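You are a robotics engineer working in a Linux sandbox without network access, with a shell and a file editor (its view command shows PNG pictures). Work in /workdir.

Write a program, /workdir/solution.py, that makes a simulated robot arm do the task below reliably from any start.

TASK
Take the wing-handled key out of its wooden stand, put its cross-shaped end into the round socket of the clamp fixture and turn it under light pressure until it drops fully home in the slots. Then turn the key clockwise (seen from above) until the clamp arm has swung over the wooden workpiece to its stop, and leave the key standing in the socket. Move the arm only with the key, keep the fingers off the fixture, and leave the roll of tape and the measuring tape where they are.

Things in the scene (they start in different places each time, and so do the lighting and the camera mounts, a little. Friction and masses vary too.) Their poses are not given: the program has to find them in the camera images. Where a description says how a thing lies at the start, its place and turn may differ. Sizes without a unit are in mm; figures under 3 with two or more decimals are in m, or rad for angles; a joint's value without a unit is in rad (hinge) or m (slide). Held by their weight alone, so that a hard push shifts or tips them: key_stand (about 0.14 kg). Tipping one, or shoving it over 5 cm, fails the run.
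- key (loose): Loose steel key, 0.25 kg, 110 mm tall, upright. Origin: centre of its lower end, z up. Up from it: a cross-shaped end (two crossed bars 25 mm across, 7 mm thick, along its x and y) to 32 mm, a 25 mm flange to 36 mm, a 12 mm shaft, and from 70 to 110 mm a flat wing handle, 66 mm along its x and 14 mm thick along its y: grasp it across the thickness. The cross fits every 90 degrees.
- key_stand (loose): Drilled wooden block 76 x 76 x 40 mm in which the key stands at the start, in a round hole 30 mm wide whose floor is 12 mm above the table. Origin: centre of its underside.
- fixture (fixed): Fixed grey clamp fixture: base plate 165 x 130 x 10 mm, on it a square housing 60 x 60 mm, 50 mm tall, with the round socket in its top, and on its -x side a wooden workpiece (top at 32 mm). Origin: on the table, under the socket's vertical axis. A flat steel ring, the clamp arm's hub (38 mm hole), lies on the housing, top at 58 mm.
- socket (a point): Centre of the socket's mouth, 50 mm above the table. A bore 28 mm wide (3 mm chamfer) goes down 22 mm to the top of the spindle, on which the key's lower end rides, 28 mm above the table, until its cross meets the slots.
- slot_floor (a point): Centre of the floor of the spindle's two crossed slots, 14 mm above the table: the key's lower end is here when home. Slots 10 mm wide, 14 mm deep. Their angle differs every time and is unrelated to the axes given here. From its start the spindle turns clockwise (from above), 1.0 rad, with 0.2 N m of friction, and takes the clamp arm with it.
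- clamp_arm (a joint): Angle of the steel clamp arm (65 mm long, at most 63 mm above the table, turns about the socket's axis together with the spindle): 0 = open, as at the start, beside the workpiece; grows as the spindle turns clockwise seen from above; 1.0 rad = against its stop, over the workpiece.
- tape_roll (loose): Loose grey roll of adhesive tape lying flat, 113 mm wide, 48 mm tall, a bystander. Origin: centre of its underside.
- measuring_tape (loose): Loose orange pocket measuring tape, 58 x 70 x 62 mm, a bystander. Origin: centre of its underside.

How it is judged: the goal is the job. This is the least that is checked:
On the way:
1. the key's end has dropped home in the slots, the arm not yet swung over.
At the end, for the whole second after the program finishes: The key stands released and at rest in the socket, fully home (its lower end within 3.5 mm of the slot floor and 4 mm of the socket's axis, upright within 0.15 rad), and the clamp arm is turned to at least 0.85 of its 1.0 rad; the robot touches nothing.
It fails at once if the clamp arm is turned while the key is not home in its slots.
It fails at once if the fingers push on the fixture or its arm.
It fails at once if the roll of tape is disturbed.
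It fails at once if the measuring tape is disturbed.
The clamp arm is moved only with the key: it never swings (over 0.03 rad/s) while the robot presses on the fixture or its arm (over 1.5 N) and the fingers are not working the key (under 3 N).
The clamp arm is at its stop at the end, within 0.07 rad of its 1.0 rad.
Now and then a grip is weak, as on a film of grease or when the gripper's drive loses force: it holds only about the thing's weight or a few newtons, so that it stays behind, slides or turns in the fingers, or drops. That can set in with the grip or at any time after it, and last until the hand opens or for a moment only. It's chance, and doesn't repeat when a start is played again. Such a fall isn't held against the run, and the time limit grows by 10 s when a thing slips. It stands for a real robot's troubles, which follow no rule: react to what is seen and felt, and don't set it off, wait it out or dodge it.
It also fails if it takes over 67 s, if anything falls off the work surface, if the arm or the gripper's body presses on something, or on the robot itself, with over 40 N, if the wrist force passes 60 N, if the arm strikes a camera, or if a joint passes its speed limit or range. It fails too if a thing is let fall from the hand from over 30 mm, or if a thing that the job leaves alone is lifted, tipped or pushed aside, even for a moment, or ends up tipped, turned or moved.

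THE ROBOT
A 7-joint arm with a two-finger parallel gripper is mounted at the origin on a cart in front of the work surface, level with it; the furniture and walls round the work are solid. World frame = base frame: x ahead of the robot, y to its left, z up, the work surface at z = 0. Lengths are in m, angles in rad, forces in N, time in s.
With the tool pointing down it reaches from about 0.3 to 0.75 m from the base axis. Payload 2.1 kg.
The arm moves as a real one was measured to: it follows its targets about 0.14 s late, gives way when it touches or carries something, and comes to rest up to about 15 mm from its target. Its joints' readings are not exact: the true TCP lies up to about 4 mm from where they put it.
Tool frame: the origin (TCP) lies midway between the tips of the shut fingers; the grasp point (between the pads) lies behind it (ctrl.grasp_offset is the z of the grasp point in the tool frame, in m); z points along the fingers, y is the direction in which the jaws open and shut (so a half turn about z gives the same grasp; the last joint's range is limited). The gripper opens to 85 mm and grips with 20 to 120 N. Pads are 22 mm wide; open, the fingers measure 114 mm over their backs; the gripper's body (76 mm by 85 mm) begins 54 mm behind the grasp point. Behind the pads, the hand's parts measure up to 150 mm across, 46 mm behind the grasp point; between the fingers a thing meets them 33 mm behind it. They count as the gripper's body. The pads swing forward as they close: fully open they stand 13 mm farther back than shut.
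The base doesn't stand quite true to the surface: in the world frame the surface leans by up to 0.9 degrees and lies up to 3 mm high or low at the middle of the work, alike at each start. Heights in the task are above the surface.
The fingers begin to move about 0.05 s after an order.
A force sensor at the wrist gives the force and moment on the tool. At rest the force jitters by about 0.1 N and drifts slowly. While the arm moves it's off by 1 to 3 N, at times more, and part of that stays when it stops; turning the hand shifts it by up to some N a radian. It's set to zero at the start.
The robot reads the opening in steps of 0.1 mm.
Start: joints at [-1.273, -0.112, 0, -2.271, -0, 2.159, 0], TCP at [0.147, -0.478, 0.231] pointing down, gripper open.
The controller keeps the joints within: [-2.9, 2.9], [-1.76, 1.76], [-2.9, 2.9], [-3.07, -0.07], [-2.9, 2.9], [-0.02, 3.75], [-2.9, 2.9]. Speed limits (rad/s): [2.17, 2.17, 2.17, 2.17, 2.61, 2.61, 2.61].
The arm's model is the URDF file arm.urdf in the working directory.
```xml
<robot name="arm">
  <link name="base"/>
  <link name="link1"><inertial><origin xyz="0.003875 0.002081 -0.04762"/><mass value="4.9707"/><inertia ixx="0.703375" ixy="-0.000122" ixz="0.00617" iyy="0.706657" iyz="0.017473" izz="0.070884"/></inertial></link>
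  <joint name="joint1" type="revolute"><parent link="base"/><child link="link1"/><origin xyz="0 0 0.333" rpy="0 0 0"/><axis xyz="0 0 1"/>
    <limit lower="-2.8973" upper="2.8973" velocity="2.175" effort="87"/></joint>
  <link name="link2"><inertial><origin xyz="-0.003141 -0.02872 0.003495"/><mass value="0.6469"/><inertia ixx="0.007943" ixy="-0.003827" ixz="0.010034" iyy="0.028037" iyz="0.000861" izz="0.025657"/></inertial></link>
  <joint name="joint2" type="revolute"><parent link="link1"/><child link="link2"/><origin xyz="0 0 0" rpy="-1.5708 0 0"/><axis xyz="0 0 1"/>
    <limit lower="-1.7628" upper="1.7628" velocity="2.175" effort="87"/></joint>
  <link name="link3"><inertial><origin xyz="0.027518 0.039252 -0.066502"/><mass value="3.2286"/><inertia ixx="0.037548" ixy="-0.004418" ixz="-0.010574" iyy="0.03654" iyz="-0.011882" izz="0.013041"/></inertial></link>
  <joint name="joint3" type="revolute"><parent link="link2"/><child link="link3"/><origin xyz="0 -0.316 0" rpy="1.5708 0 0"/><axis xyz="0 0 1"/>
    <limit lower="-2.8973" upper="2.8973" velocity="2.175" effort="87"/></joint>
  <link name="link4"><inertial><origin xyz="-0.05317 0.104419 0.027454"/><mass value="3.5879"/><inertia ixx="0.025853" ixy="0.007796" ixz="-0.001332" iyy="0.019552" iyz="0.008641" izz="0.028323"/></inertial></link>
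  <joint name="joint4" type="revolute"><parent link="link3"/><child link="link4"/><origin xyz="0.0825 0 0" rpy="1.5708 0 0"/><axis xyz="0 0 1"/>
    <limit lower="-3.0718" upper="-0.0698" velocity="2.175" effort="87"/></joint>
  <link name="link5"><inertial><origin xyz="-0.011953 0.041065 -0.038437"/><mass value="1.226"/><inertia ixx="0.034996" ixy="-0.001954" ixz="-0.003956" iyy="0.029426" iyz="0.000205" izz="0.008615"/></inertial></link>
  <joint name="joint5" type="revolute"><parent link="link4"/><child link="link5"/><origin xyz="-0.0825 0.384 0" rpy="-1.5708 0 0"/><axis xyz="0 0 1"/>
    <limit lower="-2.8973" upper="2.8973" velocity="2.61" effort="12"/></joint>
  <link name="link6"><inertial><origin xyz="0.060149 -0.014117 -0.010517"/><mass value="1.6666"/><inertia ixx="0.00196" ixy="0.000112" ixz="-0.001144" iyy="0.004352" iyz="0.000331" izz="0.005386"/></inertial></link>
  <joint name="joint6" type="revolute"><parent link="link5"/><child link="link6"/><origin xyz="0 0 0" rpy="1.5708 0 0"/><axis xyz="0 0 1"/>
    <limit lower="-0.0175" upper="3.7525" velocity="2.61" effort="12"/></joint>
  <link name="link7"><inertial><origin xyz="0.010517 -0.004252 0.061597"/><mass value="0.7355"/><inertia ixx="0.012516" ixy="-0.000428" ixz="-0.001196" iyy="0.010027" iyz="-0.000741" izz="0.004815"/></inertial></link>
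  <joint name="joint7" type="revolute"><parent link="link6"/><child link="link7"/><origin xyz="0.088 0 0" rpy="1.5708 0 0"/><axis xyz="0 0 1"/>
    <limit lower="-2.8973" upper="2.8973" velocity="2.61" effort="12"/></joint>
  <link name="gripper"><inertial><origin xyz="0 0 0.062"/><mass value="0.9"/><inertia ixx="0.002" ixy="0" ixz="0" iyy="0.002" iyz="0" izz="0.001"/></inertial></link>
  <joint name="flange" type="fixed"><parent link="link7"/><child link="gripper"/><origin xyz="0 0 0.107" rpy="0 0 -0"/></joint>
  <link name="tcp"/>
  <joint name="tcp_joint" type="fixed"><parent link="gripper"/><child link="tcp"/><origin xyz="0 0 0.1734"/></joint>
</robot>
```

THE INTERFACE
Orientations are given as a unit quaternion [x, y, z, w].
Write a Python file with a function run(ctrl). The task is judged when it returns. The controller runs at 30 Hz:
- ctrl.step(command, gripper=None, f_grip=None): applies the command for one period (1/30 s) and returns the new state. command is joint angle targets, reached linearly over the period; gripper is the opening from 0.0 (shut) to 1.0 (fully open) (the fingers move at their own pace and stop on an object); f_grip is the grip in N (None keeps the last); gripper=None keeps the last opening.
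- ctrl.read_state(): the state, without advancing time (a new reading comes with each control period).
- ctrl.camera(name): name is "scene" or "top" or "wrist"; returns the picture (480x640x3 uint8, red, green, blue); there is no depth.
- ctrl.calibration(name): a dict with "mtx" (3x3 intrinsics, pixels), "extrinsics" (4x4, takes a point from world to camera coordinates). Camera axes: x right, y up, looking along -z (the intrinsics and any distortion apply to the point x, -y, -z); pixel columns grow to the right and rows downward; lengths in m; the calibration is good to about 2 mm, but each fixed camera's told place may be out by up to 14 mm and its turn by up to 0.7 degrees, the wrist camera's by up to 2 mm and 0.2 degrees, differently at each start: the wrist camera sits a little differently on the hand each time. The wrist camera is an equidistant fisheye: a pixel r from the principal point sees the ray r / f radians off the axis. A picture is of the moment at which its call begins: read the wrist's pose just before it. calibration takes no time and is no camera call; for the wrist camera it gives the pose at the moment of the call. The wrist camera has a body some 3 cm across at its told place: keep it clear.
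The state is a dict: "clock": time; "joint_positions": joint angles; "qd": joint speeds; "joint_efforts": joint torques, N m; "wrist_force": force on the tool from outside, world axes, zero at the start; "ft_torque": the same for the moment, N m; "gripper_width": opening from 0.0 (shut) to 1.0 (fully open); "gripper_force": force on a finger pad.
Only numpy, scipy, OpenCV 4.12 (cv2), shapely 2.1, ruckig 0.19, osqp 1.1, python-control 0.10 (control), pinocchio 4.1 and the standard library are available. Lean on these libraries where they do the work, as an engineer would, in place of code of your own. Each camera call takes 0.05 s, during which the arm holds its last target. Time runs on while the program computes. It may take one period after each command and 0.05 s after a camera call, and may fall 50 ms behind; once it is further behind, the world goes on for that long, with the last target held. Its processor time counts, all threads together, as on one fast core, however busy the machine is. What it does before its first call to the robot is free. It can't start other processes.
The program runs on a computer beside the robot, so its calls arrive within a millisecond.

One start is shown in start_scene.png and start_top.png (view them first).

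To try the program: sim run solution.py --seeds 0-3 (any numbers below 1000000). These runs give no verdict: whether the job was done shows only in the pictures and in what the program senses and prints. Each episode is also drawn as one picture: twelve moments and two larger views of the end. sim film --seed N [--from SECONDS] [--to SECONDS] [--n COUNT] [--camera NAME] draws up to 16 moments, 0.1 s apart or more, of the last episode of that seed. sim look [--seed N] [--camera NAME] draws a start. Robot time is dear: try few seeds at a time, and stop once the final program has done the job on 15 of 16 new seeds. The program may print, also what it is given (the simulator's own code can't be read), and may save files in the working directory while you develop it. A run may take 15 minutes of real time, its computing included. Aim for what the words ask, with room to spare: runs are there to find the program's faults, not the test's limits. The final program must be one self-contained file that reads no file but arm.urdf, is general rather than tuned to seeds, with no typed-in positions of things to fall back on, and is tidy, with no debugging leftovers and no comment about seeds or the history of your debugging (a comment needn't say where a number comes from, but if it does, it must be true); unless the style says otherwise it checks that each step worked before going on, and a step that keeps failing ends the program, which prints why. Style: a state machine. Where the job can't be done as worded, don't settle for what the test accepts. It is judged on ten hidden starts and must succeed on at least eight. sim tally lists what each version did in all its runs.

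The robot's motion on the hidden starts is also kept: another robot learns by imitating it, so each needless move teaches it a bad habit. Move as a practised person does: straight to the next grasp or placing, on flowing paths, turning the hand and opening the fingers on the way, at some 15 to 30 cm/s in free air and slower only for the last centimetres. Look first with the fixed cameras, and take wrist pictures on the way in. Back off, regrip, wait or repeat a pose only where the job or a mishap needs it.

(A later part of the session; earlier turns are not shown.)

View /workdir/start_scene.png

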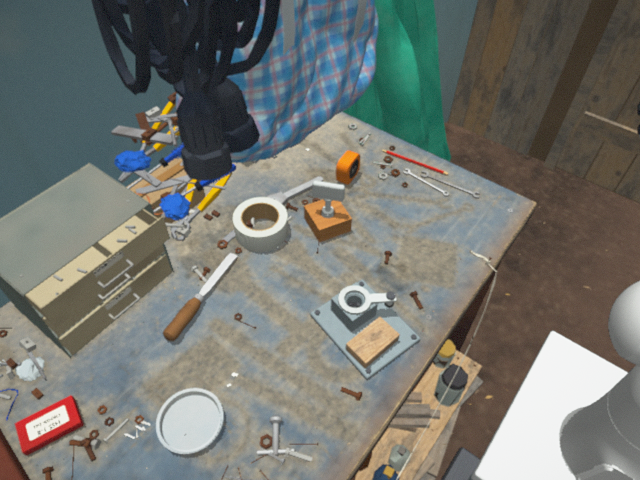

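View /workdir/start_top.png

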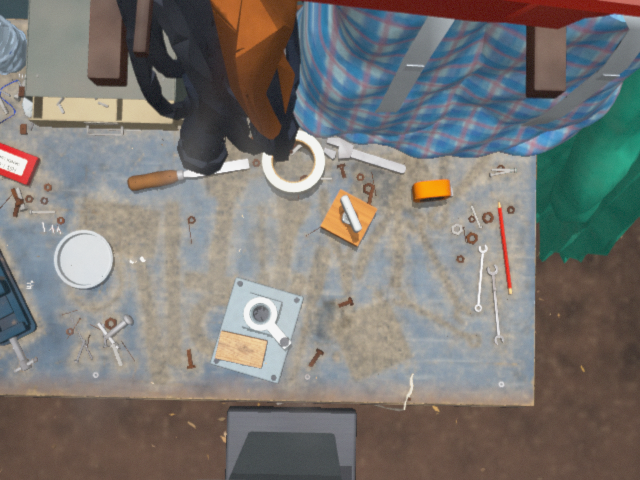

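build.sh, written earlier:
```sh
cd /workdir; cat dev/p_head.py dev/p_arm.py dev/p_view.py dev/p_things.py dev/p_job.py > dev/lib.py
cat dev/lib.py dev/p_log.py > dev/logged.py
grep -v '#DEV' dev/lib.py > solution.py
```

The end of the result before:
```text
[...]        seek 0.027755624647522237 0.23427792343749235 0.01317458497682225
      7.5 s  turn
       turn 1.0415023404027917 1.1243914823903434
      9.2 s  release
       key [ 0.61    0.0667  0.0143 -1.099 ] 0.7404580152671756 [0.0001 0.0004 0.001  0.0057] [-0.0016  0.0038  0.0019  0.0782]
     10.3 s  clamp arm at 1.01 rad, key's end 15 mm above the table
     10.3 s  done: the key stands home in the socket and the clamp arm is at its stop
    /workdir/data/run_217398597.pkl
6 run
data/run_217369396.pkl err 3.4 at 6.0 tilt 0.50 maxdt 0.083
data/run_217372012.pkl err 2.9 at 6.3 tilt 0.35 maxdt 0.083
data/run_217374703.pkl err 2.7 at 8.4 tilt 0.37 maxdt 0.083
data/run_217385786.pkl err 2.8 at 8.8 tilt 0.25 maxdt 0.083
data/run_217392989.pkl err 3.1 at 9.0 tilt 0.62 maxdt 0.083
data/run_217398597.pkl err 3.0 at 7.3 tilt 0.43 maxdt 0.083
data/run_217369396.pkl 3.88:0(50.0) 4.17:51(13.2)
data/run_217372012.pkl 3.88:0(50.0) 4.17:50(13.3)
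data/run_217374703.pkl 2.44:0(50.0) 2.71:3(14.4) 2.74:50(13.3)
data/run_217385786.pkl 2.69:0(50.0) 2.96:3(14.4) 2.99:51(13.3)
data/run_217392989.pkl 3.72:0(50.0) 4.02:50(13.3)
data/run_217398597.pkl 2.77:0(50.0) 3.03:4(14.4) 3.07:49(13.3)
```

```bash
cd /workdir && sh dev/build.sh && wc -l solution.py && sed -n 1,420p solution.py
```

```bash
cd /workdir && sed -n 421,1000p solution.py
```

```bash
cd /workdir && sim tally; cat dev/p_drop.py dev/p_inj.py
```

```text
1146 solution.py
"""Take the key from its stand, seat it in the clamp's socket and turn the clamp arm to its stop."""

from collections import Counter, deque

import cv2
import numpy as np
import pinocchio as pin
import ruckig
import shapely
from scipy.ndimage import gaussian_filter1d
from scipy.optimize import brentq
from scipy.stats import norm, qmc
from shapely import affinity

X, Y, Z, YAW, PITCH, ROLL = range(6)
POINT_DOWN = np.diag([1.0, -1.0, -1.0])
UP = np.array([0.0, 0.0, 1.0])


def wrap(angle, period=2 * np.pi):
    return (angle + period / 2) % period - period / 2


def pose_matrix(pose):
    """4x4 matrix of a pose (x, y, z, yaw, pitch, roll)."""
    T = np.eye(4)
    T[:3, :3] = pin.rpy.rpyToMatrix(pose[ROLL], pose[PITCH], pose[YAW])
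    T[:3, 3] = pose[:3]
    return T


def transform(T, points):
    return points @ T[:3, :3].T + T[:3, 3]


# ------------------------------------------------------------------ pictures

class View:
    """A picture with its camera; a wrist picture also has the tool's pose and the fingers' opening."""

    def __init__(self, image, calibration, hand=None, width=None):
        self.image, self.hand, self.width = image, hand, width
        self.mtx, self.extrinsics = np.asarray(calibration["mtx"]), np.asarray(calibration["extrinsics"])
        self.eye = np.linalg.inv(self.extrinsics)[:3, 3]

    def project(self, points):
        p = transform(self.extrinsics, points) * [1, -1, -1]
        if self.hand is None:
            rays = p[..., :2] / p[..., 2:]
        else:
            r = np.hypot(p[..., :1], p[..., 1:2]) + 1e-12
            rays = p[..., :2] * np.arctan2(r, p[..., 2:]) / r
        return rays * np.diag(self.mtx)[:2] + self.mtx[:2, 2]

    def sample(self, pixels):
        return cv2.remap(self.image, pixels.astype(np.float32), None, cv2.INTER_LINEAR,
                         borderMode=cv2.BORDER_REPLICATE).astype(np.float32)

    def plan(self, centre, half, cell):
        """The picture as seen from straight above on the level of `centre`, and each cell's place."""
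        nx, ny = np.round(np.broadcast_to(half, 2) / cell).astype(int)
        grid = np.stack([*np.mgrid[-nx:nx + 1, -ny:ny + 1] * cell, np.zeros((2 * nx + 1, 2 * ny + 1))], -1) + centre
        return self.sample(self.project(grid)), grid

    def shows(self, points):
        """Which points lie in the picture and clear of the hand (the wrist camera is on the tool's -y side)."""
        pixels = self.project(points)
        shown = np.all((pixels > 4) & (pixels < (635, 475)), 1)
        if self.hand is not None:
            w = self.width / 2
            for box in (((-0.020, -0.08, -0.12), (0.04, 0.08, -0.085)),                 # body
                        ((-0.0125, w + 0.002, -0.04), (0.0125, w + 0.014, 0.001)),      # pads
                        ((-0.0125, -w - 0.014, -0.04), (0.0125, 0.002 - w, 0.001)),
                        ((-0.020, w + 0.004, -0.09), (0.020, w + 0.045, -0.035)),       # knuckles
                        ((-0.020, -w - 0.045, -0.09), (0.020, -w, -0.035))):
                shown &= ~behind_box(points, self.eye, self.hand, *box)
        return shown


def behind_box(points, eye, T, low, high):
    """Which points the box low..high (in frame T) hides from the eye."""
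    inverse = np.linalg.inv(T)
    origin = transform(inverse, eye)
    rays = transform(inverse, points) - origin + 1e-12
    a, b = (np.asarray(low) - origin) / rays, (np.asarray(high) - origin) / rays
    enter, leave = np.minimum(a, b).max(-1), np.maximum(a, b).min(-1)
    return (enter < leave) & (enter < 0.99) & (leave > 0)


# An outline is an array of rows: point, outward normal, tangent, kind of edge.
# BRIGHT and DARK say how the inside compares with the outside; ANY is a change of brightness or hue.
BRIGHT, DARK, ANY = range(3)


def circle(centre, radius, count, kind, gap=0.0):
    """A level circle, leaving out the angles within `gap` of the x axis."""
    angles = gap + (np.arange(count) + 0.5) / count * 2 * (np.pi - gap)
    normals = np.c_[np.cos(angles), np.sin(angles), np.zeros(count)]
    return np.c_[centre + radius * normals, normals, np.cross(UP, normals), np.full(count, kind)]


def segment(a, b, normal, count, kind):
    tangent = np.subtract(b, a) / np.linalg.norm(np.subtract(b, a))
    return np.c_[np.linspace(a, b, count), np.tile(np.r_[normal, tangent, kind], (count, 1))]


def rounded_box_outline(eye, centre, half, radius, kind, spacing=0.002):
    """The straight stretches of the silhouette of a box with rounded edges."""
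    parts, core = [], np.asarray(half) - radius
    for axis in range(3):
        across = [(axis + 1) % 3, (axis + 2) % 3]
        for signs in ((1, 1), (1, -1), (-1, 1), (-1, -1)):
            middle = np.array(centre, float)
            middle[across] += signs * core[across]
            u, v = (eye - middle)[across]
            for side in (-1, 1):
                angle = np.arctan2(v, u) + side * np.arccos(min(radius / np.hypot(u, v), 1.0))
                normal = np.zeros(3)
                normal[across] = np.cos(angle), np.sin(angle)
                if np.all(normal[across] * signs >= 0):
                    reach = np.eye(3)[axis] * core[axis]
                    on_edge = middle + radius * normal
                    parts.append(segment(on_edge - reach, on_edge + reach, normal,
                                         max(int(2 * core[axis] / spacing), 10), kind))
    return np.vstack(parts)


def edge_strength(inside, outside, kinds):
    """How well pairs of relative colours show an edge of the given kind (0 or more)."""
    red, green, blue = np.moveaxis(outside - inside, -1, 0)
    rise, warming = (red + green + blue) / 3, red - blue
    return np.maximum(np.where(kinds == ANY, 0.5 * np.abs(rise) + np.abs(warming),
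                               np.where(kinds == BRIGHT, -rise, rise)), 0)


def saturate(strength):
    return strength / (strength + 0.12)


SCATTER = norm.ppf(qmc.Halton(6, scramble=False).random(1201)[1:])


def search_edges(view, pixels, normals, flow, kinds):
    """The step of the parameters that best puts an outline on edges, by sampling ever closer round the best trials."""
    scatter = SCATTER[:, :flow.shape[-1]]
    trials = 1.2 * scatter
    for gap, keep, scale in ((3.0, 12, 0.3), (2.0, 6, 0.1), (1.0, 1, 0.0)):
        moved = pixels + np.tensordot(trials, flow, (1, 2))
        inside, outside = (np.log(view.sample(moved + side * normals) + 12) for side in (-gap, gap))
        costs = 0.005 * (trials ** 2).sum(1) - saturate(edge_strength(inside, outside, kinds)).mean(1)
        best = trials[np.argsort(costs)[:keep]]
        trials = np.vstack([best, (best[:, None] + scale * scatter[:50]).reshape(-1, scatter.shape[1])])
    return best[0]


def nearest_edges(view, pixels, normals, kinds, tolerance):
    """How far along each normal a near edge lies, in pixels, and how clear it is (0 to 1)."""
    offsets, index = np.arange(-5, 6), np.arange(len(pixels))
    profiles = view.sample(pixels[:, None] + np.arange(-6, 7)[:, None] * normals[:, None])
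    profiles /= profiles[:, 4:9].mean(1, keepdims=True) + 12
    strength = edge_strength(profiles[:, :-2], profiles[:, 2:], kinds[:, None])
    ridge = (strength >= np.roll(strength, 1, 1)) & (strength >= np.roll(strength, -1, 1))
    nearness = np.exp(-0.5 * (offsets / (1.5 * tolerance)) ** 2)
    peak = np.clip((ridge * saturate(strength) * nearness).argmax(1), 1, 9)
    left, top, right = (strength[index, peak + k] for k in (-1, 0, 1))
    fraction = np.clip(0.5 * (right - left) / np.maximum(2 * top - left - right, 1e-6), -1, 1)
    return offsets[peak] + fraction, saturate(top)


def fit_outline(view, shape, place, guess, spread, hidden=None):
    """Fit the parameters of place(parameters) -> 4x4, under the prior guess +- spread, so that the
    outline shape(eye) lies on the picture's edges. Returns the parameters, the share of the
    visible outline that found an edge, and the parameters' standard errors."""
    guess, spread = np.array(guess, float), np.array(spread, float)
    values = guess.copy()
    for tolerance in (None, 2.0, 1.2, 0.8):
        T = place(values)
        rows = shape(transform(np.linalg.inv(T), view.eye))
        points = transform(T, rows[:, :3])
        rows = rows[view.shows(points) & ~hidden(points) if hidden else view.shows(points)]
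        if len(rows) < 20:
            return guess, 0.0, spread
        points, kinds = rows[:, :3], rows[:, 9]
        pixels = view.project(transform(T, points))
        outward, tangents = (view.project(transform(T, points + 1e-4 * way)) - pixels
                             for way in (rows[:, 3:6], rows[:, 6:9]))
        normals = tangents[:, ::-1] * (1, -1) / np.linalg.norm(tangents, axis=1, keepdims=True)
        normals *= np.sign((normals * outward).sum(1, keepdims=True))
        flow = np.stack([view.project(transform(place(values + 0.01 * step), points)) - pixels
                         for step in np.diag(spread)], -1) / 0.01       # pixels per spread of each parameter

        if tolerance is None:
            few = slice(None, None, max(len(rows) // 45, 1))
            values = values + search_edges(view, pixels[few], normals[few], flow[few], kinds[few]) * spread
            continue
        found, clarity = nearest_edges(view, pixels, normals, kinds, tolerance)
        shifts, step = np.einsum("ij,ijk->ik", normals, flow), np.zeros(len(guess))
        for _ in range(4):
            misses = found - shifts @ step
            weights = clarity / (1 + (misses / tolerance) ** 2) ** 2
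            information = shifts.T @ (weights[:, None] * shifts) + np.eye(len(guess))
            step = np.linalg.solve(information, shifts.T @ (weights * found) - (values - guess) / spread)
        values = values + step * spread
    support = np.mean((np.abs(misses) < 1.0) & (clarity > 0.3))
    return values, support, spread * np.sqrt(np.diag(np.linalg.inv(information)))


# ------------------------------------------------------------------ the things

HANDLE_CENTRE = np.array([0.0, 0.0, 0.090])
HANDLE_HALF = np.array([0.033, 0.007, 0.020])
HANDLE_ROUNDING = 0.0055
KEY_MIDDLE = 0.060
LYING_FLAT, LYING_ON_EDGE = (0.0105, 0.08, 0.0), (0.028, -0.27, np.pi / 2)    # height of the middle, dip, roll
KEY_WEIGHT = 2.45
STAND_FLOOR, STAND_TOP = 0.012, 0.040
SLOT_FLOOR, SPINDLE_TOP, WORKPIECE_TOP, HUB_TOP, ARM_TOP = 0.014, 0.028, 0.032, 0.058, 0.063
WORK_CENTRE, WORK_HALF = np.array([0.52, 0.0, 0.0]), np.array([0.27, 0.42])   # the part of the table that is searched


def clamp_outline(_eye):
    """The hub ring and the clamp arm with its dark knob, the arm along x."""
    sides = [segment((0.031, 0.0086 * side, HUB_TOP), (0.055, 0.0086 * side, HUB_TOP), (0, side, 0), 8, BRIGHT)
             for side in (-1, 1)]
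    return np.vstack([circle(HUB_TOP * UP, 0.029, 56, BRIGHT, gap=0.4), circle(HUB_TOP * UP, 0.019, 48, DARK),
                      circle(np.array([0.065, 0.0, ARM_TOP]), 0.0085, 20, DARK), *sides])


def key_outline(eye):
    """The handle's silhouette, and what it leaves in sight of the flange and the cross."""
    handle = rounded_box_outline(eye, HANDLE_CENTRE, HANDLE_HALF, HANDLE_ROUNDING, ANY)
    flange = circle(0.036 * UP, 0.0125, 32, ANY)
    cross = rounded_box_outline(eye, 0.016 * UP, (0.0035, 0.0125, 0.016), 0.0005, ANY, spacing=0.0012)
    cross = cross[(cross[:, Z] < 0.012) & (np.abs(cross[:, Y]) > 0.005)]
    through_flange = cross[:, :2] + (eye[:2] - cross[:, :2]) * ((0.034 - cross[:, 2:3]) / (eye[Z] - cross[:, 2:3]))
    lower = np.vstack([flange, cross[np.linalg.norm(through_flange, axis=1) > 0.0135]])
    return np.vstack([handle, lower[~behind_key(lower[:, :3], eye, np.eye(4))]])


def fallen_key_outline(eye):
    """The silhouettes of the handle, the shaft and the cross, for a key seen from its side."""
    half = (0.0125, 0.0035, 0.018) if abs(eye[Y]) > abs(eye[X]) else (0.0035, 0.0125, 0.018)
    cross = rounded_box_outline(eye, 0.018 * UP, half, 0.0005, ANY)
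    shaft = rounded_box_outline(eye, 0.053 * UP, (0.006, 0.006, 0.020), 0.0059, ANY)
    handle = rounded_box_outline(eye, HANDLE_CENTRE, HANDLE_HALF, HANDLE_ROUNDING, ANY, spacing=0.003)
    return np.vstack([cross[cross[:, Z] < 0.032], shaft[np.abs(shaft[:, Z] - 0.053) < 0.016], handle])


def behind_key(points, eye, key):
    return (behind_box(points, eye, key, HANDLE_CENTRE - HANDLE_HALF, HANDLE_CENTRE + HANDLE_HALF)
            | behind_box(points, eye, key, (-0.006, -0.006, 0.037), (0.006, 0.006, 0.07)))


def ring_mean(picture, inner, outer, cell):
    n = int(outer / cell) + 1
    r = np.hypot(*np.mgrid[-n:n + 1, -n:n + 1]) * cell
    kernel = ((r >= inner) & (r <= outer)).astype(np.float32)
    return cv2.filter2D(picture, -1, kernel / kernel.sum())


def best_cell(score, grid):
    cell = np.unravel_index(score.argmax(), score.shape)
    return grid[cell], score[cell]


def orangeness(colours):
    return (colours[..., 0] - colours[..., 2]) / (colours[..., 0] + 10)


def spot_clamp(view):
    """Rough (x, y, z, the arm's heading) of the clamp, whose hub is a bright ring round a dark hole, and a score."""
    cell = 0.002
    colours, grid = view.plan(WORK_CENTRE + HUB_TOP * UP, WORK_HALF, cell)
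    white, lit = np.log(colours.min(-1) + 10), np.log(colours.max(-1) + 10)
    ring = ring_mean(white, 0.020, 0.026, cell)
    uneven = np.sqrt(np.maximum(ring_mean(white ** 2, 0.020, 0.026, cell) - ring ** 2, 0))
    centre, score = best_cell(1.5 * ring - 2 * uneven - ring_mean(lit, 0, 0.012, cell)
                              - 0.5 * ring_mean(white, 0.031, 0.037, cell), grid)
    headings = np.radians(np.arange(0, 360, 2))

    def along(radii, height, turn=0.0):
        rays = np.c_[np.cos(headings + turn), np.sin(headings + turn), np.zeros_like(headings)]
        return view.sample(view.project(centre + (height - HUB_TOP) * UP + np.array(radii)[:, None, None] * rays))

    bright_arm = np.log(along((0.034, 0.040, 0.046, 0.052), HUB_TOP).min(-1) + 10).mean(0)
    dark_knob = np.log(along((0.062, 0.065, 0.068), ARM_TOP).max(-1) + 10).mean(0)
    workpiece = np.minimum(orangeness(along((0.060, 0.072, 0.084), WORKPIECE_TOP, -1.25)), 0.3).mean(0)
    arm = gaussian_filter1d(2 * bright_arm - dark_knob + 3 * workpiece, 2, mode="wrap")
    guess = np.r_[centre[:2], 0.0, headings[arm.argmax()]]
    return fit_outline(view, clamp_outline, upright, guess, (0.002, 0.002, 0.0001, 0.06))[0], score


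def spot_stand(view, centre, half):
    """Rough centre of the stand's top: an orange patch of its size with grey in the middle, and a score."""
    cell = 0.002
    colours, grid = view.plan(centre + STAND_TOP * UP, half, cell)
    orange = np.clip((orangeness(colours) - 0.3) / 0.15, 0, 1)
    return best_cell(ring_mean(orange, 0.018, 0.038, cell) - ring_mean(orange, 0.054, 0.062, cell)
                     - 0.5 * ring_mean(orange, 0, 0.012, cell), grid)


def spot_heading(view, foot):
    """Rough heading of the handle, a pale bar, of a key that stands at `foot`."""
    cell = 0.0015
    colours, _ = view.plan(foot + 0.105 * UP, 0.051, cell)
    x, y = np.mgrid[-28:29, -28:29] * cell
    headings, scores = np.radians(np.arange(0, 180, 4)), []
    for heading in headings:
        c, s = np.cos(heading), np.sin(heading)
        u, v = np.abs(c * x + s * y), np.abs(c * y - s * x)
        bar, rim = (u < 0.032) & (v < 0.006), (u < 0.040) & (v < 0.014) & ((u > 0.034) | (v > 0.008))
        kernel = (bar / bar.sum() - rim / rim.sum()).astype(np.float32)
        scores.append(cv2.matchTemplate(colours.min(-1), kernel, cv2.TM_CCORR).max())
    return headings[np.argmax(scores)]


def spot_fallen_key(before, after):
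    """Rough pose, as for lying(), of a key-shaped pale patch that is new in a fixed camera's picture, and a score."""
    cell = 0.002
    (old, grid), (new, _) = (view.plan(WORK_CENTRE + 0.016 * UP, WORK_HALF, cell) for view in (before, after))
    old, new = np.log(old.min(-1) + 10), np.log(new.min(-1) + 10)
    steel = np.clip((new - old) / 0.15, 0, 1) * np.clip((new - np.median(new) - 0.1) / 0.15, 0, 1)
    x, y = np.mgrid[-36:37, -36:37] * cell
    finds = []
    for heading in np.radians(np.arange(0, 360, 8)):
        along = np.cos(heading) * x + np.sin(heading) * y + KEY_MIDDLE
        across = np.abs(np.cos(heading) * y - np.sin(heading) * x)
        for wing, rest in ((HANDLE_HALF[X], LYING_FLAT), (HANDLE_HALF[Y], LYING_ON_EDGE)):
            half_width = np.select([along < 0, along < 0.036, along < 0.070, along < 0.110], [0, 0.0125, 0.006, wing])
            place, score = best_cell(cv2.filter2D(steel - 0.4, -1, (across < half_width).astype(np.float32)), grid)
            finds.append((np.r_[place[:2], rest[0], heading, rest[1:]], score * cell ** 2))
    return max(finds, key=lambda find: find[1])


def spot_bystanders(view, stand, clamp):
    """Rough centres of the roll of tape, a pale ring, and of the measuring tape, the other orange thing."""
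    cell = 0.003
    colours, grid = view.plan(WORK_CENTRE + 0.05 * UP, WORK_HALF, cell)
    white = np.log(np.maximum(colours.min(-1), 80))
    roll, _ = best_cell(2 * ring_mean(white, 0.043, 0.053, cell) - ring_mean(white, 0.060, 0.068, cell)
                        - ring_mean(white, 0.026, 0.035, cell), grid)
    elsewhere = np.all([np.linalg.norm(grid[..., :2] - thing[:2], axis=-1) > 0.06 for thing in (stand, clamp)], 0)
    tape, _ = best_cell(ring_mean(np.clip(orangeness(colours) - 0.45, 0, 0.2) * elsewhere, 0, 0.035, cell), grid)
    return roll[:2], tape[:2]


def spot_clutter(view):
    """Points on the larger pale things that lie about."""
    colours, grid = view.plan(WORK_CENTRE, WORK_HALF, 0.004)
    white = colours.min(-1)
    pale = cv2.morphologyEx((white > 1.35 * np.median(white)).astype(np.uint8), cv2.MORPH_OPEN, np.ones((5, 5)))
    return grid[::2, ::2, :2][pale[::2, ::2] > 0]


def footprint(place, heading, x_range, y_range):
    patch = shapely.box(x_range[0], y_range[0], x_range[1], y_range[1])
    return affinity.translate(affinity.rotate(patch, heading, (0, 0), use_radians=True), *place[:2])


def lying(values):
    """4x4 matrix of a fallen key, from its middle (x, y, z), the heading of its handle end, its dip and its roll."""
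    T = pose_matrix(values) @ np.eye(4)[[2, 0, 1, 3]]
    T[:3, 3] -= KEY_MIDDLE * T[:3, Z]
    return T


def upright(values):
    """4x4 matrix of an upright thing at (x, y, z, heading)."""
    return pose_matrix(np.r_[values, 0.0, 0.0])


def in_hand(values):
    """The key's pose in the tool frame, from its handle's centre (x, y, z), its swing between the pads and its lean."""
    T = np.eye(4)
    T[:3, :3] = POINT_DOWN @ pin.rpy.rpyToMatrix(values[4], values[3], 0.0)
    T[:3, 3] = values[:3] - T[:3, :3] @ HANDLE_CENTRE
    return T


# ------------------------------------------------------------------ the arm

PERIOD = 1 / 30
CAMERA_TIME = 0.05
SERVO_DELAY = 0.02
# The servo acts as a spring and damper in the joints plus one at the flange, against dry friction.
JOINT_K = np.array([40.0, 30, 50, 25, 35, 25, 10])
JOINT_D = np.array([4.0, 6, 5, 5, 3, 2, 1])
FLANGE_K = np.array([400.0, 400, 400, 15, 15, 15])
FLANGE_D = np.array([37.0, 37, 37, 2, 2, 2])
FRICTION = np.array([1.05, 1.45, 0.55, 0.93, 0.5, 0.36, 0.38])
FRICTION_BIAS = np.array([-0.15, -1.25, 0.25, 0.47, 0.0, 0.04, 0.0])
ROTOR_INERTIA = 0.05
LEASH = 0.001                       # how far the plan may lead a yielding hand
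FULL_OPENING = 0.085
JOINT_LOW = np.array([-2.85, -1.72, -2.85, -3.02, -2.85, 0.03, -2.85])
JOINT_HIGH = np.array([2.85, 1.72, 2.85, -0.12, 2.85, 3.70, 2.85])
MAX_TARGET_STEP = 0.85 * PERIOD * np.array([2.17, 2.17, 2.17, 2.17, 2.61, 2.61, 2.61])


class Stroke:
    """One smooth displacement of the hand's pose. Strokes add up, so overlapping ones make a flowing path."""

    def __init__(self, start, delta, speed, turn_speed, ramp, duration):
        self.start, self.delta = start, np.array(delta, float)
        span = max(np.linalg.norm(self.delta[:3]) / speed, np.linalg.norm(self.delta[3:]) / turn_speed, 1e-4)
        task = ruckig.InputParameter(1)
        task.current_position, task.target_position = [0.0], [span]
        task.max_velocity, task.max_acceleration, task.max_jerk = [1.0], [1.5 / ramp], [4.5 / ramp ** 2]
        self.profile = ruckig.Trajectory(1)
        ruckig.Ruckig(1).calculate(task, self.profile)
        self.span = span
        self.duration = max(self.profile.duration, duration)
        self.end = start + self.duration

    def done(self, t):
        """The share of the displacement that is made at time t."""
        share = min(max((t - self.start) / self.duration, 0.0), 1.0)
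        return self.profile.at_time(share * self.profile.duration)[0][0] / self.span

    def time_of(self, share):
```

```text
        return brentq(lambda t: self.done(t) - share, self.start, self.end)


class Arm:
    """Makes a point of the hand follow a sum of strokes; angles of zero mean pointing down, jaws along y."""

    def __init__(self, ctrl):
        self.model = pin.buildModelFromUrdf("arm.urdf")
        self.data = self.model.createData()
        self.tcp_frame, self.flange_frame = self.model.getFrameId("tcp"), self.model.getFrameId("gripper")
        self.ctrl = ctrl
        self.state = ctrl.read_state()
        self.now = 0.0                  # the plan's time, which stands still while the program computes
        self.q_plan = self.state["joint_positions"].copy()
        self.target = self.q_plan.copy()
        self.point = np.zeros(3)        # the steered point, in the tool frame
        hand = self.hand()
        self.base = np.r_[hand[:3, 3], np.arctan2(hand[1, 0], hand[0, 0]), 0.0, 0.0]
        self.strokes = []
        self.drift = np.zeros(6)        # a velocity added to the plan, for moves guided by touch
        self.trim = np.zeros(7)         # integral of the joints' error, as a torque
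        self.lift = 0.0                 # weight carried
        self.yielding = False           # in contact: soft, and without the integral
        self.opening, self.grip = FULL_OPENING, None

    def hand(self, q=None):
        """Pose of the tool frame, by the joints' readings unless q is given."""
        pin.framesForwardKinematics(self.model, self.data, self.state["joint_positions"] if q is None else q)
        return self.data.oMf[self.tcp_frame].homogeneous.copy()

    def jacobian(self, q, frame):
        return pin.computeFrameJacobian(self.model, self.data, q, frame, pin.LOCAL_WORLD_ALIGNED)

    def position(self):
        return transform(self.hand(), self.point)

    def yaw(self):
        hand, planned = self.hand(), self.planned(self.now)[YAW]
        return planned + wrap(np.arctan2(hand[1, 0], hand[0, 0]) - planned)

    def planned(self, t):
        return self.base + self.drift * (t - self.now) + sum(s.delta * s.done(t) for s in self.strokes)

    def goal(self):
        return self.base + sum(s.delta for s in self.strokes)

    def finish_time(self):
        return max([s.end for s in self.strokes], default=self.now)

    def move(self, values, axes=range(6), start=0.0, speed=0.28, turn_speed=1.4, ramp=0.55, duration=0.0):
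        """Add the stroke after which the plan ends at the given values along the given axes."""
        axes, delta = np.atleast_1d(axes), np.zeros(6)
        delta[axes] = values - self.goal()[axes]
        self.strokes.append(Stroke(max(start, self.now + PERIOD), delta, speed, turn_speed, ramp, duration))
        return self.strokes[-1]

    def drop_plan(self):
        """Forget the rest of the plan, keeping its present velocity as a drift."""
        here = self.planned(self.now)
        self.base, self.drift, self.strokes = here, (self.planned(self.now + PERIOD) - here) / PERIOD, []

    def brake(self):
        self.drop_plan()
        while self.drift.any():
            periods = max(np.linalg.norm(self.drift[:3]) / 0.05, np.linalg.norm(self.drift[3:]) / 0.4, 1)
            self.drift *= 1 - 1 / periods
            self.step()

    def relax(self):
        """Stop pushing: plan to stay where the hand is."""
        self.drop_plan()
        self.base[:4], self.drift[:], self.trim[:] = np.r_[self.position(), self.yaw()], 0.0, 0.0

    def ease(self, axis, velocity, step):
        """Bring the drift along an axis one step nearer to a velocity."""
        self.drift[axis] += np.clip(velocity - self.drift[axis], -step, step)

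    def steer_point(self, point):
        """From now on the plan is for this point (tool frame); the hand does not move for it."""
        self.base[:3] += pose_matrix(self.planned(self.now))[:3, :3] @ POINT_DOWN @ (point - self.point)
        self.point = np.array(point, float)

    def solve(self, pose, q, rounds=3):
        """Joint angles near q for a pose, with the third joint at zero."""
        R = pose_matrix(pose)[:3, :3] @ POINT_DOWN
        tcp = pose[:3] - R @ self.point
        for _ in range(rounds):
            T = self.hand(q)
            J = np.vstack([self.jacobian(q, self.tcp_frame), np.eye(7)[2]])
            error = np.r_[tcp - T[:3, 3], pin.log3(R @ T[:3, :3].T), -q[2]]
            q = np.clip(q + np.linalg.solve(J.T @ J + 1e-5 * np.eye(7), J.T @ error), JOINT_LOW, JOINT_HIGH)
        return q

    def step(self, extra_lead=0.0):
        """Send one period's target: the plan, plus the offset at which the servo's spring gives the torque needed."""
        q = self.state["joint_positions"]
        if self.yielding:
            gap = self.planned(self.now)[:3] - self.position()
            self.base[:3] -= gap - np.clip(gap, -LEASH, LEASH)
        self.q_plan = self.solve(self.planned(self.now), self.q_plan)
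        lead = PERIOD + SERVO_DELAY + extra_lead
        before, ahead, after = (self.solve(self.planned(self.now + lead + dt), self.q_plan) for dt in (-0.04, 0, 0.04))
        velocity, acceleration = (after - before) / 0.08, (after - 2 * ahead + before) / 0.04 ** 2

        J = self.jacobian(q, self.flange_frame)
        stiffness = np.diag(JOINT_K) + J.T @ (FLANGE_K[:, None] * J)
        damping = np.diag(JOINT_D) + J.T @ (FLANGE_D[:, None] * J)
        error = self.q_plan - q
        if not self.yielding:
            self.trim = np.clip(self.trim + 3.0 * PERIOD * stiffness @ error, -FRICTION, FRICTION)
        torque = (pin.rnea(self.model, self.data, ahead, velocity, acceleration)
                  - pin.computeGeneralizedGravity(self.model, self.data, ahead)
                  + ROTOR_INERTIA * acceleration + damping @ velocity
                  + FRICTION_BIAS + 0.85 * FRICTION * np.tanh((velocity + 6.0 * error) / 0.01)
                  + self.jacobian(q, self.tcp_frame)[Z] * self.lift + self.trim)
        if not self.yielding:
            torque += 1.5 * stiffness @ error + 0.5 * damping @ (velocity - lead * acceleration - self.state["qd"])
        target = np.clip(ahead + np.linalg.solve(stiffness, torque), JOINT_LOW, JOINT_HIGH)
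        self.target = self.target + np.clip(target - self.target, -MAX_TARGET_STEP, MAX_TARGET_STEP)
        self.take(self.ctrl.step(self.target, gripper=self.opening / FULL_OPENING, f_grip=self.grip), PERIOD)

    def take(self, state, elapsed):
        self.state, self.now, self.base = state, self.now + elapsed, self.base + self.drift * elapsed
        for stroke in [s for s in self.strokes if s.end < self.now - 0.1]:
            self.base += stroke.delta
            self.strokes.remove(stroke)

    def picture(self):
        """A wrist picture taken in motion: the target runs a little ahead, as it is held during the call."""
        self.step(extra_lead=CAMERA_TIME / 2)
        hand, calibration = self.hand(), self.ctrl.calibration("wrist")
        view = View(self.ctrl.camera("wrist"), calibration, hand, self.width())
        self.take(self.ctrl.read_state(), CAMERA_TIME)
        return view

    def fixed_picture(self, name):
        view = View(self.ctrl.camera(name), self.ctrl.calibration(name))
        self.take(self.ctrl.read_state(), CAMERA_TIME)
        return view

    def width(self):
        return self.state["gripper_width"] * FULL_OPENING

    def run_until(self, t):
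        while self.now < t:
            self.step()


# ------------------------------------------------------------------ the job

GRIP, STRONG_GRIP = 50.0, 120.0
READY_OPENING = 0.050
GRASP_HEIGHT = 0.097                            # of the pads' middle on the key; a deeper grip splays the pads
CARRY_HEIGHT, ENTRY_HEIGHT = 0.095, 0.072       # of the key's end above the table
IN_BORE, IN_SLOTS = SPINDLE_TOP + 0.008, (SPINDLE_TOP + SLOT_FLOOR) / 2
SENSOR_TO_KEY_END = 0.245
SWING, STOP_TORQUE = 1.0, 0.5
MIN_SUPPORT = 0.5                               # share of an outline that must lie on edges
MAX_VISITS = 5


class Failure(Exception):
    pass


def bearing(place):
    return np.arctan2(place[Y], place[X])


def nearest(angle, middle, period):
    return middle + wrap(angle - middle, period)


class Job:
    """A state machine: each state is a method that does its step, checks it and returns the next state.

    Usual way:    survey, reach, grasp, carry, insert, seek, turn, release.
    Weak grip:    put_back, regrip.     Missed socket:  back_out.
    Dropped key:  search, move_clear, stand_up, and on with reach.
    """

    def __init__(self, ctrl):
        self.arm = Arm(ctrl)
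        self.start_pose = self.arm.goal()
        self.tcp_height = GRASP_HEIGHT + ctrl.grasp_offset
        self.first_view = None      # the top camera's picture of the start
        self.view_error = None      # what the wrist camera adds to a place from the fixed camera
        self.stand = None           # x, y
        self.key = None             # x, y, z, heading of the key where it last stood
        self.fallen = None          # the key when it lies, see lying()
        self.held = None            # the key when it is in the hand, see in_hand()
        self.clamp = None           # x, y, z of the fixture, and the heading of its arm when open
        self.rest_moment = None     # the wrist's moment when the key touches nothing
        self.swung = 0.0            # how far the clamp arm has been turned

    def run(self):
        state, visits = self.survey, Counter()
        try:
            while state:
                visits[state] += 1
                if visits[state] > MAX_VISITS:
                    raise Failure(f"the step '{state.__name__}' keeps failing")
                self.say(state.__name__)
                state = state()
            self.say("done: the key stands home in the socket and the clamp arm is at its stop")
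        except Failure as failure:
            self.arm.brake()
            self.say(f"giving up: {failure}")

    def say(self, text):
        print(f"{self.arm.state['clock']:5.1f} s  {text}")

    # ---- seeing

    def locate_key(self, view, spread):
        """Update the place of the standing key from a wrist picture; says whether it was seen."""
        key, support, _ = fit_outline(view, key_outline, upright, self.key, spread)
        if support > MIN_SUPPORT:
            self.key = key
        return support > MIN_SUPPORT

    def fit_held(self, view, spread):
        return fit_outline(view, key_outline, lambda held: view.hand @ in_hand(held), self.held, spread)[:2]

    def track_held(self, view):
        """Check the key in the fingers in a wrist picture, taking its new pose if it has moved.
        Returns "same", "moved" or "unseen"."""
        _, support = self.fit_held(view, (0.0007, 0.0001, 0.001, 0.01, 0.003))
        if support < 0.8:
            held, better = self.fit_held(view, (0.004, 0.0001, 0.010, 0.12, 0.005))
            shift, swing = np.linalg.norm((held - self.held)[:3]), abs(held[3] - self.held[3])
            if better > max(support + 0.1, MIN_SUPPORT) and (shift > 0.0025 or swing > 0.04):
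                self.say(f"the key has moved in the fingers by {1000 * shift:.0f} mm and {swing:.2f} rad")
                self.held, self.arm.grip = held, STRONG_GRIP
                self.arm.steer_point(in_hand(held)[:3, 3])
                return "moved"
        return "same" if support > 0.4 else "unseen"

    def fit_clamp(self, view, key, guess, spread):
        return fit_outline(view, clamp_outline, upright, guess, spread, lambda p: behind_key(p, view.eye, key))

    def locate_clamp(self, view):
        """Update the clamp's place from a wrist picture with the key in hand; says whether it was seen well."""
        clamp, support, errors = self.fit_clamp(view, view.hand @ in_hand(self.held), self.clamp,
                                                (0.006, 0.006, 0.003, 0.04))
        seen = support > MIN_SUPPORT and errors[:2].max() < 0.0006
        if seen:
            self.clamp = clamp
        return seen

    def hover_over_fallen(self, yaw):
        """Go over the fallen key and update its pose from a wrist picture; says whether it was seen."""
        arm = self.arm
        arm.opening = FULL_OPENING
        arm.run_until(arm.move(np.r_[self.fallen[:2], self.clamp[Z] + 0.12, yaw, 0.0, 0.0]).end - 0.15)
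        view = arm.picture()
        fallen, support, _ = fit_outline(view, fallen_key_outline, lying, self.fallen,
                                         (0.004, 0.004, 0.005, 0.08, 0.1, 0.15))
        if support > MIN_SUPPORT:
            self.fallen = fallen
        return support > MIN_SUPPORT

    def obstacles(self):
        """Footprints and heights of the things that the hand has to keep off."""
        roll, tape = np.array(spot_bystanders(self.first_view, self.stand, self.clamp)) + self.view_error
        heading = self.clamp[YAW] - np.pi - SWING
        return [(footprint(self.clamp, heading, (-0.115, 0.050), (-0.065, 0.065)), 0.010),
                (footprint(self.clamp, heading, (-0.098, -0.046), (-0.025, 0.065)), WORKPIECE_TOP),
                (footprint(self.clamp, heading, (-0.030, 0.030), (-0.030, 0.030)), HUB_TOP),
                (footprint(self.clamp, self.clamp[YAW], (0.0, 0.075), (-0.009, 0.009)), ARM_TOP),
                (shapely.Point(self.stand).buffer(0.045), STAND_TOP),
                (shapely.Point(roll).buffer(0.062), 0.048),
                (shapely.Point(tape).buffer(0.050), 0.062)]

    def choose_grip(self, things):
        """Fingertip place and width of the grip on the fallen key's cross or shaft that has the most room."""
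        options, table = [], self.clamp[Z]
        for along, width in ((0.024, 0.025), (0.012, 0.025), (0.053, 0.012)):
            tips = transform(lying(self.fallen), along * UP) - 0.006 * UP
            tips[Z] = max(tips[Z], table + 0.004)
            room = 0.015
            for x, y, above_tips in ((0.012, 0.022 + width / 2, -0.003), (0.020, 0.045 + width / 2, 0.033)):
                part = footprint(tips, self.fallen[YAW], (-x, x), (-y, y))
                room = min([room] + [part.distance(thing) for thing, top in things
                                     if table + top > tips[Z] + above_tips])
            options.append((room, tips, width))
        room, tips, width = max(options, key=lambda option: option[0])
        if room < 0.001:
            raise Failure("the fallen key cannot be gripped without touching something else")
        return tips, width

    def choose_spot(self, things):
        """A bare spot in easy reach, near the fallen key."""
        spots = WORK_CENTRE[:2] + np.mgrid[-0.10:0.07:0.02, -0.26:0.27:0.02].reshape(2, -1).T
        clutter = shapely.multipoints(spot_clutter(self.first_view) + self.view_error)
        space = shapely.distance(shapely.points(spots), shapely.union_all([clutter, *(thing for thing, _ in things)]))
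        best = np.argmax(np.minimum(space, 0.13) - 0.05 * np.linalg.norm(spots - self.fallen[:2], axis=1))
        if space[best] < 0.09:
            raise Failure("there is no room to stand the fallen key up")
        return spots[best]

    # ---- feeling

    def hand_empty(self):
        return self.arm.width() < 0.006

    def grip_firm(self, width=2 * HANDLE_HALF[Y], tolerance=0.003):
        return abs(self.arm.width() - width) < tolerance and self.arm.state["gripper_force"] > 15.0

    def grip_good(self):
        """Whether the key is held firmly and squarely enough to be turned."""
        x, _, z, swing, _ = self.held - (0, 0, self.tcp_height - HANDLE_CENTRE[Z], 0, 0)
        return self.grip_firm() and abs(x) < 0.006 and abs(z) < 0.009 and abs(swing) < 0.05

    def end_height(self):
        return self.arm.position()[Z] - self.clamp[Z]

    def twist(self):
        """The key's moment on the hand about the vertical, positive when it resists a clockwise turn."""
        return self.arm.state["ft_torque"][Z] - self.rest_moment[Z]

    def in_socket(self):
        return np.linalg.norm((self.key - self.clamp)[:2]) < 0.01

    # ---- moving

    def hold(self):
        """One period with the key in hand, gripping harder if the pads' force fades."""
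        self.arm.step()
        if self.arm.state["gripper_force"] < 0.7 * GRIP:
            self.arm.grip = STRONG_GRIP

    def give_way(self):
        """Drift sideways with the force on the key's end, which the moments show more cleanly than the forces."""
        moment = self.arm.state["ft_torque"] - self.rest_moment
        force = np.array([-moment[Y], moment[X]]) / SENSOR_TO_KEY_END
        size = np.linalg.norm(force) + 1e-9
        self.arm.drift[:2] += 0.5 * (force / size * np.clip(0.008 * (size - 0.3), 0, 0.008) - self.arm.drift[:2])

    def aim_at_key(self, **timing):
        self.arm.move(np.r_[self.key + (0, 0, self.tcp_height, 0), 0.0, 0.0], **timing)

    def aim_at_socket(self):
        """Put the key's end over the socket and the key upright, at whatever height the plan ends."""
        self.arm.move((*self.clamp[:2], -self.held[3]), (X, Y, PITCH), duration=0.25, ramp=0.25)

    def close(self, *expected):
        """Shut the fingers as the hand arrives; says whether they hold something of the expected width."""
        arm = self.arm
        arm.run_until(arm.finish_time() - 0.2)
        self.rest_moment = arm.state["ft_torque"].copy()
        arm.opening, arm.grip = 0.0, GRIP
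        deadline = arm.now + 0.9
        while arm.now < deadline and not self.grip_firm(*expected):
            arm.step()
        return self.grip_firm(*expected)

    def let_go(self, opening=READY_OPENING):
        arm = self.arm
        arm.relax()
        arm.lift, arm.opening, arm.grip = 0.0, opening, GRIP
        wanted, deadline = min(arm.width() + 0.014, opening - 0.003), arm.now + 1.0
        while arm.width() < max(wanted, 0.028):
            if arm.now > deadline:
                raise Failure("the fingers do not open")
            arm.step()
        arm.yielding = False
        arm.steer_point(np.zeros(3))

    def set_down(self, height):
        """Lower the steered point towards a height until the key is felt to land."""
        arm = self.arm
        arm.move(min(height + 0.015, arm.goal()[Z]), Z, start=arm.finish_time() - 0.4, speed=0.15, ramp=0.4)
        weight = arm.state["wrist_force"][Z]
        while arm.position()[Z] > height - 0.008 and not self.hand_empty():
            force = arm.state["wrist_force"][Z] - weight
            fast = arm.now < arm.finish_time() - 0.15
            if force > (7.0 if fast else 3.0):
                break
            if fast:
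                weight += 0.1 * force
            else:
                arm.ease(Z, -0.03, 0.008)
            self.hold()

    # ---- the states

    def survey(self):
        """Find the clamp and the key roughly with a fixed camera."""
        for camera in ("top", "scene"):
            view = self.arm.fixed_picture(camera)
            self.first_view = self.first_view or view
            if self.clamp is None:
                clamp, score = spot_clamp(view)
                self.clamp = clamp if score > 0.25 else None
            if self.key is None:
                stand, score = spot_stand(view, WORK_CENTRE, WORK_HALF)
                foot = np.r_[stand[:2], STAND_FLOOR]
                self.key = np.r_[foot, spot_heading(view, foot)] if score > 0.5 else None
            if self.clamp is not None and self.key is not None:
                return self.reach
        raise Failure(f"the fixed cameras do not show the {'clamp' if self.clamp is None else 'key in its stand'}")

    def reach(self):
        """Go to the standing key's handle, correcting the path from wrist pictures on the way."""
        arm, expected, first_time = self.arm, self.key[:3].copy(), self.view_error is None
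        self.key[YAW] = nearest(self.key[YAW], bearing(self.key) + (0.4 if self.in_socket() else 0.0), np.pi)
        travel = arm.move(np.r_[self.key + (0, 0, 0.175, 0), 0.0, 0.0])
        arm.move(self.key[Z] + 0.135, Z, start=travel.end - 0.65, speed=0.15)
        arm.opening = READY_OPENING
        for moment, spread in ((-0.45, 0.004), (-0.2, 0.006), (0.2, 0.010)):
            arm.run_until(travel.end + moment)
            view = arm.picture()
            if first_time:
                stand, score = spot_stand(view, expected * (1, 1, 0), 0.095)
                self.key[:2] = stand[:2] if score > 0.5 else self.key[:2]
            seen = self.locate_key(view, (spread, spread, 0.003 if first_time else 0.006, 0.06))
            arm.move(self.key[[X, Y, YAW]], (X, Y, YAW), duration=0.5, ramp=0.4)
            if seen:
                break
        else:
            self.say("the key is not where it was expected")
            return self.search
        self.aim_at_key(speed=0.12)
        arm.run_until(arm.now + 0.3)
        if self.locate_key(arm.picture(), (0.003, 0.003, 0.003, 0.06)):
            self.aim_at_key(duration=0.35, ramp=0.3)
        if first_time:
            self.stand, self.view_error = self.key[:2].copy(), (self.key[:3] - expected)[:2]
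            self.clamp[:3] += self.key[:3] - expected
        return self.grasp

    def grasp(self):
        """Close on the handle and note how the key sits in the hand."""
        arm = self.arm
        if not self.close():
            self.say("no firm grip on the handle")
            return self.regrip
        view = arm.picture()
        self.held = np.r_[transform(np.linalg.inv(view.hand) @ upright(self.key), HANDLE_CENTRE), 0.0, 0.0]
        held, support = self.fit_held(view, (0.001, 0.0012, 0.0025, 0.008, 0.008))
        if support < 0.4:
            self.say("the key is not seen between the fingers")
            return self.regrip
        self.held, arm.lift = held, KEY_WEIGHT
        arm.steer_point(in_hand(held)[:3, 3])
        self.key[:3] = arm.position()
        return self.seek if self.in_socket() else self.carry

    def carry(self):
        """Lift the key and take it over the socket, watching it in the hand and finding the socket on the way."""
        arm = self.arm
        rise = arm.move(self.clamp[Z] + CARRY_HEIGHT, Z, speed=0.2)
        travel = arm.move(self.clamp[:2], (X, Y), start=rise.time_of(0.5))
        yaw = np.clip(arm.yaw(), bearing(self.clamp) - 0.8, bearing(self.clamp) + 0.3)
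        arm.move(yaw, YAW, start=travel.start, duration=travel.duration - 0.2)
        arm.move(self.clamp[Z] + ENTRY_HEIGHT, Z, start=travel.end - 0.5, duration=0.7)

        def near_start():
            return np.linalg.norm(arm.hand()[:2, 3] - self.key[:2]) < 0.008

        count = int((travel.end - 0.2 - rise.start) / 0.33)
        for moment in (*np.linspace(rise.start + 0.3, travel.end - 0.3, count), travel.end, travel.end + 0.3):
            while arm.now < moment:
                self.hold()
                if near_start() and not self.grip_firm():
                    self.say("the grip is weak")
                    return self.put_back
                if self.hand_empty():
                    self.say("the key has left the fingers")
                    return self.search
            view = arm.picture()
            if self.track_held(view) == "moved":
                if near_start():
                    return self.put_back
                arm.move((*self.clamp[:2], self.clamp[Z] + ENTRY_HEIGHT, -self.held[3]), (X, Y, Z, PITCH), ramp=0.35)
            if moment > travel.end - 0.35 and self.locate_clamp(view):
                return self.insert
        self.say("the socket is not seen well")
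        return self.back_out

    def insert(self):
        """Lower the key's end into the bore, letting the chamfer guide it."""
        arm = self.arm
        self.aim_at_socket()
        arm.run_until(arm.finish_time() - 0.55)
        second_look, deadline, weight = arm.now + 0.2, arm.now + 1.8, arm.state["wrist_force"][Z]
        while self.end_height() > IN_BORE and arm.now < deadline:
            if self.hand_empty():
                self.say("the key has left the fingers")
                arm.brake()
                return self.regrip_in_socket
            if arm.now > second_look:
                second_look, view = np.inf, arm.picture()
                self.track_held(view)
                self.locate_clamp(view)
                self.aim_at_socket()
            force = arm.state["wrist_force"][Z] - weight
            if self.end_height() > HUB_TOP + 0.003 and force < 3.0:
                weight += 0.3 * force
                self.rest_moment += 0.3 * (arm.state["ft_torque"] - self.rest_moment)
            elif force > 3.0 and arm.now > arm.finish_time() - 0.1:
                arm.yielding = True
            if self.end_height() < HUB_TOP:
                self.give_way()
            arm.ease(Z, -0.035 if arm.yielding else -0.05, 0.008)
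            self.hold()
        if self.end_height() > IN_BORE:
            self.track_held(arm.picture())
        if self.end_height() > IN_BORE:
            self.say("the key's end is caught at the socket's mouth")
            return self.back_out
        return self.seek

    def seek(self):
        """Turn the key under light pressure until it drops home. It turns anticlockwise, against the
        spindle's open stop, so that a key that has only just caught cannot take the clamp arm along."""
        arm = self.arm
        arm.drop_plan()
        arm.yielding = True
        start_yaw, deadline = arm.yaw(), arm.now + 6.0
        heights = deque([np.inf] * 3, maxlen=3)
        ride, home_below = 0.0, IN_SLOTS    # once the key has ridden on the spindle, its drop from there counts too
        while self.end_height() > SLOT_FLOOR - 0.007:
            height = self.end_height()
            resting = heights[0] - height < 0.0004
            heights.append(height)
            if resting and height < home_below:
                break
            if resting and height > max(ride, SPINDLE_TOP - 0.0035):
                ride, home_below = height, min(height - 0.011, IN_SLOTS)
            if not self.grip_good():
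                self.say("the grip has given way")
                return self.regrip_in_socket
            if arm.yaw() - start_yaw > np.pi / 2 + 0.4 or arm.q_plan[6] < JOINT_LOW[6] + 0.1 or arm.now > deadline:
                self.say("the key has not dropped")
                return self.back_out
            if resting and self.twist() > -0.15:
                arm.ease(YAW, 0.55, 0.15)
                arm.ease(Z, -0.03, 0.01)
            else:
                arm.ease(YAW, 1.5 * self.twist(), 0.6)
                arm.ease(Z, -0.04, 0.01)
            self.give_way()
            self.hold()
        arm.drift[YAW], arm.drift[Z] = 0.0, -0.015
        seen = self.track_held(arm.picture()) != "unseen"
        if seen and self.grip_good() and SLOT_FLOOR - 0.007 < self.end_height() < min(home_below + 0.002, IN_SLOTS):
            return self.turn
        self.say("cannot confirm that the key is home")
        return self.regrip_in_socket

    def turn(self):
        """Turn the seated key clockwise until the clamp arm is felt to meet its stop."""
        arm = self.arm
        start_yaw, level, deadline = arm.yaw(), self.end_height(), arm.now + 4.0
        while self.twist() < STOP_TORQUE:
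            yaw = arm.yaw()
            if not self.grip_firm() or abs(self.end_height() - level) > 0.004:
                self.say("the grip has given way")
                return self.regrip_in_socket
            if start_yaw - yaw > SWING + 0.6 or arm.now > deadline:
                self.say("the stop was not felt")
                break
            arm.ease(YAW, -0.9 if self.swung < SWING - 0.2 else -0.3, 0.12)
            self.give_way()
            self.hold()
            if self.twist() > 0.14:
                self.swung += yaw - arm.yaw()
        return self.release

    def release(self):
        """Let go, lift the hand off the key, and check the key and the clamp arm in a last picture."""
        arm = self.arm
        self.key = np.r_[arm.position(), arm.yaw()]
        self.let_go()
        rise = arm.move(self.key[Z] + 0.145, Z, speed=0.2)
        arm.run_until(rise.end - 0.2)
        view = arm.picture()
        arm.run_until(rise.end)
```

```text
versions 1-6: 36 runs
version 7, dev/logged.py: 8 runs, on seeds 11-12,14,16,20-23; peak wrist force 13 N, highest fall 0 mm, largest shift of a thing to be left alone 0 mm
version 8, dev/drop.py: 6 runs, on seeds 30-35; peak wrist force 5 N, highest fall 73 mm, largest shift of a thing to be left alone 18 mm
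version 9, dev/drop.py: 2 runs, on seeds 30,33; peak wrist force 29 N, highest fall 74 mm, largest shift of a thing to be left alone 0 mm
version 10, dev/drop.py: 3 runs, on seeds 30,34-35; peak wrist force 10 N, highest fall 84 mm, largest shift of a thing to be left alone 0 mm
version 11, dev/inj0.py: 1 runs, on seeds 40; peak wrist force 10 N, highest fall 0 mm, largest shift of a thing to be left alone 1 mm
version 12, dev/inj1.py: 1 runs, on seeds 41; peak wrist force 9 N, highest fall 50 mm, largest shift of a thing to be left alone 0 mm
version 13, dev/inj2.py: 1 runs, on seeds 42; peak wrist force 11 N, highest fall 15 mm, largest shift of a thing to be left alone 0 mm
version 14, dev/inj3.py: 1 runs, on seeds 43; peak wrist force 8 N, highest fall 0 mm, largest shift of a thing to be left alone 0 mm
version 15, dev/inj4.py: 1 runs, on seeds 44; peak wrist force 8 N, highest fall 0 mm, largest shift of a thing to be left alone 0 mm
version 16, dev/inj5.py: 1 runs, on seeds 45; peak wrist force 11 N, highest fall 0 mm, largest shift of a thing to be left alone 0 mm
version 17, dev/inj6.py: 1 runs, on seeds 46; peak wrist force 12 N, highest fall 0 mm, largest shift of a thing to be left alone 0 mm
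version 18, dev/logged.py: 6 runs, on seeds 103,132,145,151,166,185; peak wrist force 11 N, highest fall 0 mm, largest shift of a thing to be left alone 0 mm
The program as it stands hasn't run.

_hold=Job.hold
def _h(self):
    a=self.arm
    if not hasattr(self,'_dropped'):
        D=np.linalg.norm((self.clamp-self.key)[:2]); d=np.linalg.norm((a.position()-self.key[:3])[:2])
        if not hasattr(self,'_at'): self._at=DROP_AT(D)
        if d>self._at*D:
            self._dropped=True; print('FORCED DROP at',d/D,a.position())
            a.opening=0.019
            for _ in range(4): a.step()
            a.opening=0.0
            for _ in range(2): a.step()
    return _hold(self)
Job.hold=_h
def DROP_AT(D): return 0.1+0.8*((D*1000)%10)/10

_say=Job.say;_J={}
def _s(self,text):
    _say(self,text)
    if text==INJ[0] and 't' not in _J: _J['t']=self.arm.now+INJ[1]
Job.say=_s
_step=Arm.step
def _st(self,extra_lead=0.0):
    keep=self.opening
    if 't' in _J and self.now>_J['t'] and 'end' not in _J:
        _J['n']=_J.get('n',0)+1
        if keep>0 or _J['n']>INJ[2]: _J['end']=1
        else: self.opening=INJ[3]
    _step(self,extra_lead); self.opening=keep
Arm.step=_st
_lc=Job.locate_clamp
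def _l(self,view):
    r=_lc(self,view)
    if r and len(INJ)>4 and _J.get('k',0)<2: _J['k']=_J.get('k',0)+1; self.clamp[:2]+=INJ[4]
    return r
Job.locate_clamp=_l
```

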